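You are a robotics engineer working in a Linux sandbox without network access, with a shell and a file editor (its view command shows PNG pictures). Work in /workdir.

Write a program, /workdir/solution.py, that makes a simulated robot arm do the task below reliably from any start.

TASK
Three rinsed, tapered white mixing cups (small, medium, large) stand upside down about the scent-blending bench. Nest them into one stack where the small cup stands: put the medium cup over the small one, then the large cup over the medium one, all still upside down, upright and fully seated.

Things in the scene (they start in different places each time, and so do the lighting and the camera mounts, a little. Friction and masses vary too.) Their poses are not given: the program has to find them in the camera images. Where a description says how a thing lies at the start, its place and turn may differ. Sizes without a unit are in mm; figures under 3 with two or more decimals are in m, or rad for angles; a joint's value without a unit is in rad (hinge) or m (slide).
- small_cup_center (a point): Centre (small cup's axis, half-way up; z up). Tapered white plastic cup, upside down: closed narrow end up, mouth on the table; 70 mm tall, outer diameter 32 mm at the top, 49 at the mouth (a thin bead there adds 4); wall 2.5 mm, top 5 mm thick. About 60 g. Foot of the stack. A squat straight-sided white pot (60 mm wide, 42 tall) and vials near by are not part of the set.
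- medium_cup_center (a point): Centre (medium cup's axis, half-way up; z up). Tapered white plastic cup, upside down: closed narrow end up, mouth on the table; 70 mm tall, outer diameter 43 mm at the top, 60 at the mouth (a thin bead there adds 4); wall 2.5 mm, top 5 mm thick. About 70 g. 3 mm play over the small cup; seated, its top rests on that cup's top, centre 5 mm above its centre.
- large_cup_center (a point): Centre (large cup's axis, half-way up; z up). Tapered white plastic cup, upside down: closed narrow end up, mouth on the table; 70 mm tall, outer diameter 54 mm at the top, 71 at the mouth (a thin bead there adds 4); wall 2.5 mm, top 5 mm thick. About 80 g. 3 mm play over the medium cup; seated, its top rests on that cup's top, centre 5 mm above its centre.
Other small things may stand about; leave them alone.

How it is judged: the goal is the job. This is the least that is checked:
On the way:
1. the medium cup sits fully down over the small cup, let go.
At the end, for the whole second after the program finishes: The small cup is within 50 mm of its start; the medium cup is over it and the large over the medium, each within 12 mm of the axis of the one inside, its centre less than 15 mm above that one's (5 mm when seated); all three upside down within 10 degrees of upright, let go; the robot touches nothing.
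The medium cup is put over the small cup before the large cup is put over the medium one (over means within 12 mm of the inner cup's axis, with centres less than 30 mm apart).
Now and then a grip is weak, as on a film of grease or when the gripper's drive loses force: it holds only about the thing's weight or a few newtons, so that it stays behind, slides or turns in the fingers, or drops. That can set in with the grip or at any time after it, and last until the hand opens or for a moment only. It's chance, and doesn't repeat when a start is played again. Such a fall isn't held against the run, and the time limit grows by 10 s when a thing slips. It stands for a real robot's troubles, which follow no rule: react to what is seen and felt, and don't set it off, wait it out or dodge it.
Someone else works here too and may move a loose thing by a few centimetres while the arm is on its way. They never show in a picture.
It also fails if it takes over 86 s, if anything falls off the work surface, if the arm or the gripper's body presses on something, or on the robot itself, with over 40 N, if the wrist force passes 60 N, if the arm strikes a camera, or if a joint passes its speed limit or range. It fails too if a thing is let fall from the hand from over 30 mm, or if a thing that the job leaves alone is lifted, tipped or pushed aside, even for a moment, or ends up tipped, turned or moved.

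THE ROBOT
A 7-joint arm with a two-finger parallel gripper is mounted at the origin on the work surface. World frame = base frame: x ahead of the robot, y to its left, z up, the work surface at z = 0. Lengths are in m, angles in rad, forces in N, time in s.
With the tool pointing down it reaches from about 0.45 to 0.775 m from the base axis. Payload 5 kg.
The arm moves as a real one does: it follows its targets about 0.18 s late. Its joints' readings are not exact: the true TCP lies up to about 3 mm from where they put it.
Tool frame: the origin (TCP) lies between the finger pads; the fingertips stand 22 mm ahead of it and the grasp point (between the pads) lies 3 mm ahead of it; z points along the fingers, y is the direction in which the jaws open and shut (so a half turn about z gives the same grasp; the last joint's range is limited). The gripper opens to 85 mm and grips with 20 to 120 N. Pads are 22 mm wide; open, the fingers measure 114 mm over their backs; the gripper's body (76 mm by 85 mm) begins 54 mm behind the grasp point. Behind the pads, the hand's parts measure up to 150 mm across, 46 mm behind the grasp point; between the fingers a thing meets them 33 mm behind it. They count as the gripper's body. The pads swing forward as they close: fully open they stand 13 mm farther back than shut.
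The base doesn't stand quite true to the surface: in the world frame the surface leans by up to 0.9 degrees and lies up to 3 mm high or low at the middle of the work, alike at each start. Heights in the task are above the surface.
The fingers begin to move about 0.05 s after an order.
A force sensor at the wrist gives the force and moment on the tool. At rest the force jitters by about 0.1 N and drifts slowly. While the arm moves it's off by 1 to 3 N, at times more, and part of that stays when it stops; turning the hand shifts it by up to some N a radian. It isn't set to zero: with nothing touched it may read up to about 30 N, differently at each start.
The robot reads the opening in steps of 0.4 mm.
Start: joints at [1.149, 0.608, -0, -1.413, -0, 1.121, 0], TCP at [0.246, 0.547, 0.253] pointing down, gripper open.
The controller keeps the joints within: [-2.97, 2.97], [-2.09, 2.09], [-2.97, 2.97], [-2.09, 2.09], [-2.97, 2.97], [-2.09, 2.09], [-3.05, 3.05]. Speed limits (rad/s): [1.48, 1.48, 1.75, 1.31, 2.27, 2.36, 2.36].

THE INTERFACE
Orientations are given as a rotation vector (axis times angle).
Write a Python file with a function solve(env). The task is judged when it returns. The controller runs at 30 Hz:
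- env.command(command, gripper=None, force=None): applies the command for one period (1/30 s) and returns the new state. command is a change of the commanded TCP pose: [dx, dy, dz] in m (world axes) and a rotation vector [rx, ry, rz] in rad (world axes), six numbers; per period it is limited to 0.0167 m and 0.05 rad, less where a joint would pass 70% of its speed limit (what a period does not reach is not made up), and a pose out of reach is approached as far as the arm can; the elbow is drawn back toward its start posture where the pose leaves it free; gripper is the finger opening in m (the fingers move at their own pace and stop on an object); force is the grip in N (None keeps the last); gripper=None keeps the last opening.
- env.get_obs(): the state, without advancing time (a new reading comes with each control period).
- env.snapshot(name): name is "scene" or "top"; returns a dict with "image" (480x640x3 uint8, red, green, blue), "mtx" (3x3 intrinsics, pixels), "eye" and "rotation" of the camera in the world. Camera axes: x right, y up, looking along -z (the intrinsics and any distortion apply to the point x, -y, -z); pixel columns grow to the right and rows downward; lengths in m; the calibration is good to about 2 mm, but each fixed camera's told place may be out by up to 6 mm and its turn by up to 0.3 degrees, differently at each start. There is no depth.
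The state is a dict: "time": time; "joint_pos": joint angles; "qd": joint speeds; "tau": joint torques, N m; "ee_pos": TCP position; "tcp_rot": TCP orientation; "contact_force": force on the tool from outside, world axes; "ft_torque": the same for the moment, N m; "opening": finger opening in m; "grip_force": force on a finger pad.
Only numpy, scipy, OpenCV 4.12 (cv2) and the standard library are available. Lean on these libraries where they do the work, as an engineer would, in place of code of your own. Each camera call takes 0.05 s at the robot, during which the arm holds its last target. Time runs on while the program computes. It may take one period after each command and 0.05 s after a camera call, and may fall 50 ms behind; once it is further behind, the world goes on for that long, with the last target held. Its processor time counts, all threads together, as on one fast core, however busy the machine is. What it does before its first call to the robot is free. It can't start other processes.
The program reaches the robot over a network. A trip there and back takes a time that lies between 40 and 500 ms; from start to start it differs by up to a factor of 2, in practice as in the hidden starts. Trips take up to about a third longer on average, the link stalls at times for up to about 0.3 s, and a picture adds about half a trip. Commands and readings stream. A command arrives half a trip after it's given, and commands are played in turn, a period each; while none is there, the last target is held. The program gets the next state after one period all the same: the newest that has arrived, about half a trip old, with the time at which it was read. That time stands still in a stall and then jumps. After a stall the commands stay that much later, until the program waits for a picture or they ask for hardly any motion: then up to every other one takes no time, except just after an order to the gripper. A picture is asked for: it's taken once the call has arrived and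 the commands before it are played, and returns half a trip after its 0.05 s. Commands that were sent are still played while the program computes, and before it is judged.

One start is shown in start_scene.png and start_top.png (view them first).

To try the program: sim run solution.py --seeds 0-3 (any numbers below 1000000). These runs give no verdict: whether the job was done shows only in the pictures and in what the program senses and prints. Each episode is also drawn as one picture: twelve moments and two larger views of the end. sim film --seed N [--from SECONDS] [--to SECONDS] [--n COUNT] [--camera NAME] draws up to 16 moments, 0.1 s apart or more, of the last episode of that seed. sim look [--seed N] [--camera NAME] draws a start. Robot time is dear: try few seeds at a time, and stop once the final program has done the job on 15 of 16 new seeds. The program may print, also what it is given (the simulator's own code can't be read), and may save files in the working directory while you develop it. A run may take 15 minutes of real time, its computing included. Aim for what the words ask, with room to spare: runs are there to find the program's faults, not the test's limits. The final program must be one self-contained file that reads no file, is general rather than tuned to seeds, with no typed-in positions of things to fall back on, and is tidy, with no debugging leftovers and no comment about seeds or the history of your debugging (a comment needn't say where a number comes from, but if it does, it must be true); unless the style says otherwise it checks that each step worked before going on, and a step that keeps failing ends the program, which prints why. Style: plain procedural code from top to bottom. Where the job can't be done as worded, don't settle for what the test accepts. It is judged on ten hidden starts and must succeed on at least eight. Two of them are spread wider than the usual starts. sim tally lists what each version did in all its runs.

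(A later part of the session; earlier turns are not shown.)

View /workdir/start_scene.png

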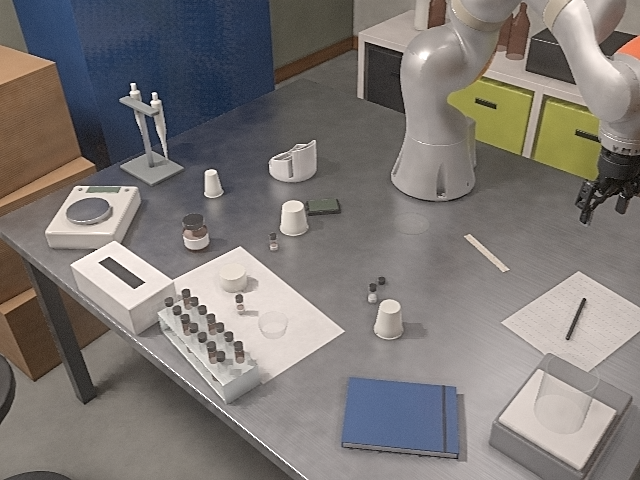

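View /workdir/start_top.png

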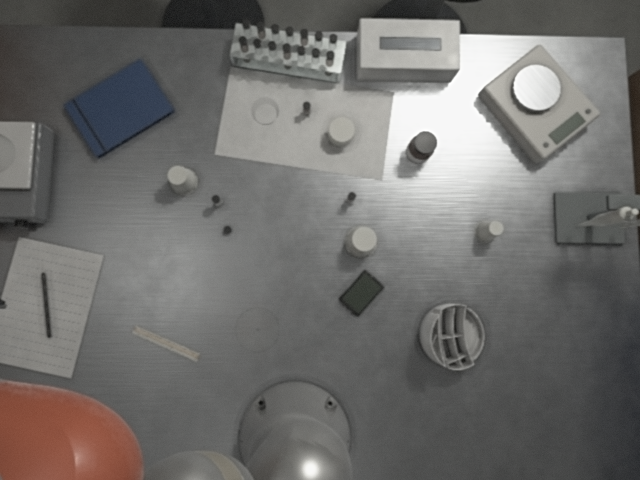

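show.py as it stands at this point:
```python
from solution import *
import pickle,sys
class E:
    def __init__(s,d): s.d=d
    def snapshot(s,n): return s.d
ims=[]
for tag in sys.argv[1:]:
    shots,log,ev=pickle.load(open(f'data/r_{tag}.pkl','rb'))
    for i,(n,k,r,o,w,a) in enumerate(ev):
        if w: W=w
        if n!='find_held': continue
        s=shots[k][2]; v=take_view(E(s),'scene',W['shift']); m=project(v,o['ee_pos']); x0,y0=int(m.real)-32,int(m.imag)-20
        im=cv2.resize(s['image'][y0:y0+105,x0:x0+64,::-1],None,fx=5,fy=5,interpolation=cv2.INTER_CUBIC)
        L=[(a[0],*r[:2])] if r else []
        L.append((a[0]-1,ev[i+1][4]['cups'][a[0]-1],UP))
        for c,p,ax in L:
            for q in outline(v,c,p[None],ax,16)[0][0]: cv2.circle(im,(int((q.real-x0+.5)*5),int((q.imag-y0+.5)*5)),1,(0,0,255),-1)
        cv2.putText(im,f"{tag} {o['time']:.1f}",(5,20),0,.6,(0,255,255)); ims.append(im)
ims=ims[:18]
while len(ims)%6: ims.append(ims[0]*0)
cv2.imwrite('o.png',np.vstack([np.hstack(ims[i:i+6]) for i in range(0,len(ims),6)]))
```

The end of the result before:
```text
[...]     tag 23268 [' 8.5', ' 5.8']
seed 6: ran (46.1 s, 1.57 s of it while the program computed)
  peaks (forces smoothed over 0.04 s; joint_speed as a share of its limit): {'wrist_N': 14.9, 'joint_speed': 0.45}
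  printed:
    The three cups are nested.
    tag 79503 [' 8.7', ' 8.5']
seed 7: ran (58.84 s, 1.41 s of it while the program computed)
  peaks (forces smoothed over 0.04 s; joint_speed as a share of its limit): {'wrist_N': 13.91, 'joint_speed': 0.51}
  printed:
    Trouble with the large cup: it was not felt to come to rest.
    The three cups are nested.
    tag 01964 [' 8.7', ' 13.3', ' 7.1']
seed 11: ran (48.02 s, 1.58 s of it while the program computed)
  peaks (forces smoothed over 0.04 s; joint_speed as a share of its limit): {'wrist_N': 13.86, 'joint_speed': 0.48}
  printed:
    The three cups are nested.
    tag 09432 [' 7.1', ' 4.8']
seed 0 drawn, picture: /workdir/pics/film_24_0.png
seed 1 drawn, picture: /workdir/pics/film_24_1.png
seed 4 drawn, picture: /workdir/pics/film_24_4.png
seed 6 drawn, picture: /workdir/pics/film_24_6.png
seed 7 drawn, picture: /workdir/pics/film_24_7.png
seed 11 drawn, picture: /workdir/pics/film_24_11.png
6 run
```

```bash
cd /workdir; cat data/r_{87476,01964}.txt | sed 's/array//g'; grep -h find_held data/r_{63683,23268,79503,09432}.txt| sed 's/array//g'; python3 show.py 87476 01964 23268 79503; python3 -c "
import pickle,numpy as np
np.set_printoptions(precision=4,suppress=True,linewidth=200)
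for t in ('87476','01964'):
  s,log,ev=pickle.load(open('data/r_%s.pkl'%t,'rb')); l=0
  for p,o in log:
    if o['grip_force']>5 and o['opening']!=l: l=o['opening']; print(p,round(o['time'],2),o['ee_pos'],round(l,4),round(o['grip_force'],1),o['contact_force'].round(1))"
```

View /workdir/o.png

```text
1.4 survey -> True tcp[0.2456 0.5474 0.2533] op 0.0854 ({0: ([ 0.592 , -0.0179, -0.0003]), 1: ([0.4256, 0.3029, 0.0004]), 2: ([ 0.6028, -0.3383,  0.0003])}, ([-0.0064,  0.0025,  0.    ]))
3.5 refind -> True tcp[0.4256 0.3029 0.17  ] op 0.0851 (1, ([0.4256, 0.3029, 0.0004]), ([0.6148]))
4.8 refind -> True tcp[0.4256 0.3029 0.1054] op 0.0851 (1, ([0.4256, 0.3029, 0.0004]), ([0.6123]))
7.0 set_fingers ->  tcp[0.4257 0.303  0.0646] op 0.0481 24.2
8.4 pick -> None tcp[0.4256 0.3029 0.1697] op 0.0481 
11.2 carry -> None tcp[ 0.5919 -0.0178  0.17  ] op 0.0481 
11.4 find_held -> (([ 0.5904, -0.0123,  0.106 ]), ([0.0001, 0.0001, 1.    ])) tcp[ 0.592  -0.0179  0.17  ] op 0.0481 
11.4 refind -> True tcp[ 0.592  -0.0179  0.17  ] op 0.0481 (0, ([ 0.592 , -0.0179, -0.0003]), ([0.4652]))
12.5 find_held -> (([ 0.5924, -0.0183,  0.0857]), ([0., 0., 1.])) tcp[ 0.5936 -0.0235  0.1497] op 0.0481 
12.5 refind -> True tcp[ 0.5936 -0.0235  0.1497] op 0.0481 (0, ([ 0.592 , -0.0179, -0.0003]), ([0.3801]))
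13.2 line_up -> None tcp[ 0.5932 -0.0231  0.1497] op 0.0481 
18.6 feel_down -> True tcp[ 0.5932 -0.0231  0.0691] op 0.0481 FELT 6.6
19.2 set_fingers ->  tcp[ 0.5932 -0.0231  0.0692] op 0.0700 0.0
20.6 set_down -> None tcp[ 0.5932 -0.0231  0.17  ] op 0.0700 
20.8 check_nested -> None tcp[ 0.5932 -0.0231  0.17  ] op 0.0700 ({0: ([ 0.5952, -0.0209, -0.0003]), 1: ([ 0.5948, -0.0205,  0.0047]), 2: ([ 0.606 , -0.3413,  0.0003])}, ([-0.0032, -0.0005,  0.    ]))
23.0 refind -> True tcp[ 0.606  -0.3413  0.17  ] op 0.0851 (2, ([ 0.606 , -0.3413,  0.0003]), ([0.7671]))
24.3 refind -> True tcp[ 0.606  -0.3413  0.1053] op 0.0851 (2, ([ 0.606 , -0.3413,  0.0003]), ([0.7496]))
26.5 set_fingers ->  tcp[ 0.6062 -0.3414  0.0646] op 0.0582 25.0
28.0 pick -> None tcp[ 0.606  -0.3413  0.1695] op 0.0578 
31.4 carry -> None tcp[ 0.5947 -0.0206  0.1701] op 0.0578 
31.7 find_held -> (([ 0.5908, -0.0241,  0.1046]), ([ 0.0003, -0.0002,  1.    ])) tcp[ 0.5948 -0.0205  0.1701] op 0.0578 
31.7 refind -> True tcp[ 0.5948 -0.0205  0.1701] op 0.0578 (1, ([ 0.5948, -0.0205,  0.0047]), ([0.4954]))
32.7 find_held -> (([ 0.5952, -0.0189,  0.0907]), ([0., 0., 1.])) tcp[ 0.5988 -0.0169  0.1562] op 0.0578 
32.7 refind -> True tcp[ 0.5988 -0.0169  0.1562] op 0.0578 (1, ([ 0.5948, -0.0205,  0.0047]), ([0.3994]))
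33.5 line_up -> None tcp[ 0.5984 -0.0185  0.1562] op 0.0578 
34.4 set_down -> it slid or met something on the way down tcp[ 0.5984 -0.0185  0.159 ] op 0.0560 
37.8 carry -> None tcp[ 0.607  -0.3421  0.17  ] op 0.0560 
44.6 feel_down -> True tcp[ 0.607  -0.3422  0.0702] op 0.0560 FELT 10.0
45.3 set_fingers ->  tcp[ 0.607  -0.3422  0.0703] op 0.0779 0.0
46.5 set_down -> None tcp[ 0.607  -0.3422  0.1699] op 0.0779 
47.3 put_back -> None tcp[ 0.607  -0.3422  0.1701] op 0.0779 
47.5 check_nested -> it is not seen over the medium cup tcp[ 0.607  -0.3422  0.1701] op 0.0779 ({1: ([ 0.5957, -0.0214,  0.0047]), 2: ([ 0.6069, -0.3422,  0.0003])}, ([-0.0023, -0.0014,  0.    ]))
52.5 survey -> True tcp[0.2456 0.5474 0.2533] op 0.0779 ({1: ([ 0.5957, -0.021 ,  0.0047]), 2: ([ 0.6069, -0.3422,  0.0002])}, ([-0.0023, -0.0014,  0.    ]))
56.9 refind -> True tcp[ 0.6069 -0.3422  0.17  ] op 0.0851 (2, ([ 0.6069, -0.3422,  0.0002]), ([0.7586]))
58.2 refind -> True tcp[ 0.6069 -0.3422  0.1052] op 0.0851 (2, ([ 0.6069, -0.3422,  0.0002]), ([0.7391]))
60.3 set_fingers ->  tcp[ 0.607  -0.3423  0.0645] op 0.0571 25.4
61.7 pick -> None tcp[ 0.6069 -0.3422  0.1696] op 0.0571 
64.3 carry -> None tcp[ 0.5958 -0.0211  0.1701] op 0.0571 
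64.6 find_held -> (([ 0.5965, -0.023 ,  0.1061]), ([ 0.0003, -0.0001,  1.    ])) tcp[ 0.5957 -0.021   0.1701] op 0.0571 
64.6 refind -> True tcp[ 0.5957 -0.021   0.1701] op 0.0571 (1, ([ 0.5957, -0.021 ,  0.0047]), ([0.4905]))
65.7 find_held -> (([ 0.5941, -0.0226,  0.0907]), ([0., 0., 1.])) tcp[ 0.5949 -0.019   0.1547] op 0.0571 
65.7 refind -> True tcp[ 0.5949 -0.019   0.1547] op 0.0571 (1, ([ 0.5957, -0.021 ,  0.0047]), ([0.4453]))
66.4 line_up -> None tcp[ 0.5965 -0.0174  0.1547] op 0.0571 
71.9 feel_down -> True tcp[ 0.5966 -0.0174  0.0737] op 0.0571 FELT 7.1
72.6 set_fingers ->  tcp[ 0.5965 -0.0174  0.0738] op 0.0790 0.0
73.9 set_down -> None tcp[ 0.5966 -0.0174  0.17  ] op 0.0790 
74.1 check_nested -> None tcp[ 0.5965 -0.0174  0.17  ] op 0.0790 ({1: ([ 0.5949, -0.0205,  0.0047]), 2: ([ 0.5957, -0.0201,  0.0097])}, ([-0.0031, -0.0009,  0.    ]))
1.3 survey -> True tcp[0.2456 0.5474 0.2533] op 0.0854 ({0: ([0.4498, 0.3484, 0.0001]), 1: ([ 0.4694, -0.0644,  0.0008]), 2: ([ 0.5902, -0.232 ,  0.0001])}, ([ 0.0054, -0.0016,  0.    ]))
4.6 refind -> True tcp[ 0.4694 -0.0644  0.17  ] op 0.0851 (1, ([ 0.4694, -0.0644,  0.0008]), ([0.764]))
6.0 refind -> True tcp[ 0.4694 -0.0644  0.1058] op 0.0851 (1, ([ 0.4694, -0.0644,  0.0008]), ([0.7605]))
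8.2 set_fingers ->  tcp[ 0.4694 -0.0643  0.065 ] op 0.0477 23.9
9.6 pick -> None tcp[ 0.4694 -0.0644  0.1697] op 0.0474 
13.7 carry -> None tcp[0.4498 0.3484 0.17  ] op 0.0474 
14.2 find_held -> (([0.4506, 0.3476, 0.1046]), ([0.0001, 0.0001, 1.    ])) tcp[0.4498 0.3484 0.17  ] op 0.0474 
14.2 refind -> True tcp[0.4498 0.3484 0.17  ] op 0.0474 (0, ([0.4498, 0.3484, 0.0001]), ([0.6044]))
15.2 find_held -> (([0.4494, 0.3488, 0.0861]), ([-0., -0.,  1.])) tcp[0.449  0.3492 0.1516] op 0.0474 
15.2 refind -> True tcp[0.449  0.3492 0.1516] op 0.0474 (0, ([0.4498, 0.3484, 0.0001]), ([0.4823]))
16.0 line_up -> None tcp[0.4494 0.3488 0.1516] op 0.0474 
22.1 feel_down -> True tcp[0.4494 0.3488 0.0689] op 0.0474 FELT 8.7
22.7 set_fingers ->  tcp[0.4494 0.3489 0.069 ] op 0.0693 0.0
24.1 set_down -> None tcp[0.4494 0.3489 0.17  ] op 0.0693 
24.3 check_nested -> None tcp[0.4494 0.3489 0.17  ] op 0.0693 ({0: ([0.4495, 0.3489, 0.0001]), 1: ([0.4515, 0.3501, 0.0051]), 2: ([ 0.5899, -0.2315,  0.0001])}, ([ 0.0051, -0.0011,  0.    ]))
27.1 refind -> True tcp[ 0.5899 -0.2315  0.17  ] op 0.0851 (2, ([ 0.5899, -0.2315,  0.0001]), ([0.745]))
28.6 refind -> True tcp[ 0.5899 -0.2315  0.1051] op 0.0851 (2, ([ 0.5899, -0.2315,  0.0001]), ([0.7412]))
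30.9 set_fingers ->  tcp[ 0.5901 -0.2315  0.0643] op 0.0589 17.4
32.3 pick -> None tcp[ 0.5899 -0.2315  0.1697] op 0.0549 
36.8 carry -> None tcp[0.4517 0.35   0.1701] op 0.0549 
37.0 find_held -> (([0.4471, 0.3485, 0.0898]), ([ 0.0003, -0.0002,  1.    ])) tcp[0.4515 0.3501 0.1701] op 0.0549 
37.0 refind -> True tcp[0.4515 0.3501 0.1701] op 0.0549 (1, ([0.4515, 0.3501, 0.0051]), ([0.5317]))
38.0 find_held -> (([0.4511, 0.3493, 0.0911]), ([0., 0., 1.])) tcp[0.4559 0.3517 0.1714] op 0.0549 
38.0 refind -> True tcp[0.4559 0.3517 0.1714] op 0.0549 (1, ([0.4515, 0.3501, 0.0051]), ([0.491]))
38.8 line_up -> None tcp[0.4563 0.3525 0.1714] op 0.0549 
46.8 feel_down -> False tcp[0.4563 0.3525 0.0841] op 0.0549 FELT 13.3
47.5 set_fingers ->  tcp[0.4563 0.3525 0.0834] op 0.0768 0.0
48.9 set_down -> it was not felt to come to rest tcp[0.4564 0.3525 0.1699] op 0.0768 
49.8 check_nested -> None tcp[0.4563 0.3525 0.1701] op 0.0768 ({1: ([0.4515, 0.3501, 0.0051]), 2: ([0.4603, 0.3541, 0.0101])}, ([ 0.0051, -0.0011,  0.    ]))
56.2 feel_down -> True tcp[0.4604 0.3541 0.102 ] op 0.0000 FELT 7.1
57.5 check_seated -> None tcp[0.4604 0.3541 0.17  ] op 0.0000 
11.8 find_held -> (([0.4737, 0.4613, 0.1066]), ([0.0848, 0.1106, 0.9902])) tcp[0.4801 0.4655 0.1701] op 0.0470 
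12.9 find_held -> (([0.4885, 0.47  , 0.0861]), ([-0.0846, -0.1104,  0.9903])) tcp[0.4811 0.4626 0.1495] op 0.0470 
13.9 find_held -> (([0.4793, 0.4671, 0.0858]), ([-0.0002, -0.0003,  1.    ])) tcp[0.4781 0.4651 0.1498] op 0.0470 
38.3 find_held -> (([0.4835, 0.4689, 0.106 ]), ([0.0001, 0.    , 1.    ])) tcp[0.4811 0.4653 0.17  ] op 0.0585 
39.4 find_held -> (([0.4811, 0.4649, 0.0906]), ([-0.,  0.,  1.])) tcp[0.4787 0.4617 0.1546] op 0.0585 
12.4 find_held -> (([ 0.5979, -0.2883,  0.1046]), ([0.0001, 0.0001, 1.    ])) tcp[ 0.5991 -0.2839  0.1701] op 0.0474 
13.6 find_held -> (([ 0.5991, -0.2843,  0.0862]), ([ 0., -0.,  1.])) tcp[ 0.6003 -0.2795  0.1517] op 0.0474 
35.4 find_held -> (([ 0.5963, -0.2776,  0.106 ]), ([0.0004, 0.0001, 1.    ])) tcp[ 0.5999 -0.2776  0.17  ] op 0.0571 
36.5 find_held -> (([ 0.5995, -0.2768,  0.0912]), ([0., 0., 1.])) tcp[ 0.6035 -0.2776  0.1552] op 0.0571 
14.9 find_held -> (([0.5164, 0.3585, 0.1046]), ([ 0.0003, -0.    ,  1.    ])) tcp[0.5172 0.3605 0.1701] op 0.0470 
16.0 find_held -> (([0.5164, 0.3609, 0.0856]), ([ 0., -0.,  1.])) tcp[0.518  0.3625 0.151 ] op 0.0470 
34.8 find_held -> (([0.5241, 0.3583, 0.1046]), ([0.0003, 0.    , 1.    ])) tcp[0.5225 0.3615 0.1701] op 0.0582 
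35.9 find_held -> (([0.5221, 0.3611, 0.0906]), ([0., 0., 1.])) tcp[0.5209 0.3647 0.156 ] op 0.0582 
15.5 find_held -> (([ 0.3746, -0.3609,  0.1046]), ([0.0002, 0.0002, 1.    ])) tcp[ 0.3782 -0.3609  0.1701] op 0.0470 
16.7 find_held -> (([ 0.3878, -0.3502,  0.0881]), ([ 0., -0.,  1.])) tcp[ 0.3918 -0.351   0.1536] op 0.0470 
36.7 find_held -> (([ 0.3894, -0.3588,  0.1046]), ([0.0004, 0.    , 1.    ])) tcp[ 0.391  -0.3552  0.1701] op 0.0571 
37.8 find_held -> (([ 0.3902, -0.3552,  0.0931]), ([ 0., -0.,  1.])) tcp[ 0.3926 -0.3516  0.1586] op 0.0571 
38.9 find_held -> (([ 0.4038, -0.3421,  0.0931]), ([0., 0., 1.])) tcp[ 0.4058 -0.3381  0.1586] op 0.0571 
pick 6.75 [0.4257 0.303  0.0645] 0.0485 23.9 [ -0.4 -19.    7.7]
pick 6.78 [0.4257 0.303  0.0646] 0.0481 24.2 [ -0.5 -18.9   4.8]
pick 26.18 [ 0.6061 -0.3414  0.0645] 0.0582 24.5 [  1.5 -16.2   5.2]
pick 26.76 [ 0.6061 -0.3414  0.0649] 0.0578 26.3 [  2.7 -17.2  -7.2]
set_down 33.73 [ 0.5984 -0.0185  0.1561] 0.0571 16.7 [  2.  -16.3  -5. ]
set_down 33.76 [ 0.5984 -0.0185  0.156 ] 0.056 28.8 [  2.8 -17.3  -9.2]
pick 60.05 [ 0.6069 -0.3422  0.0643] 0.0571 23.7 [ -0.2 -16.2   8.7]
pick 7.91 [ 0.4694 -0.0644  0.0648] 0.0477 26.2 [  1.1 -15.2  22.7]
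pick 8.43 [ 0.4694 -0.0643  0.0651] 0.0474 24.7 [  3.7 -16.3   7.5]
set_down 22.23 [0.4495 0.3489 0.0688] 0.0481 13.7 [  5.4 -16.9   4. ]
pick 30.44 [ 0.59   -0.2315  0.0643] 0.0585 23.9 [  1.6 -15.3  20.7]
pick 30.65 [ 0.5901 -0.2316  0.0645] 0.0582 26.2 [  4.2 -16.5  10.1]
pick 30.77 [ 0.5901 -0.2315  0.0644] 0.0585 20.3 [  4.6 -17.1   6.7]
pick 30.81 [ 0.5901 -0.2315  0.0644] 0.0589 17.9 [  4.9 -16.9   7.2]
pick 31.22 [ 0.5898 -0.2315  0.0672] 0.0574 5.8 [  4.7 -17.3   1. ]
pick 31.24 [ 0.5898 -0.2315  0.0687] 0.0571 7.7 [  4.3 -17.6   1.2]
pick 31.27 [ 0.5898 -0.2315  0.0714] 0.0564 11.1 [  5.  -17.2   2.1]
pick 31.3 [ 0.5899 -0.2315  0.0738] 0.0549 30.8 [  5.2 -16.8  -1.5]
check_seated 56.26 [0.4604 0.3542 0.1019] 0.0 5.7 [  3.7 -18.6  12.9]
```

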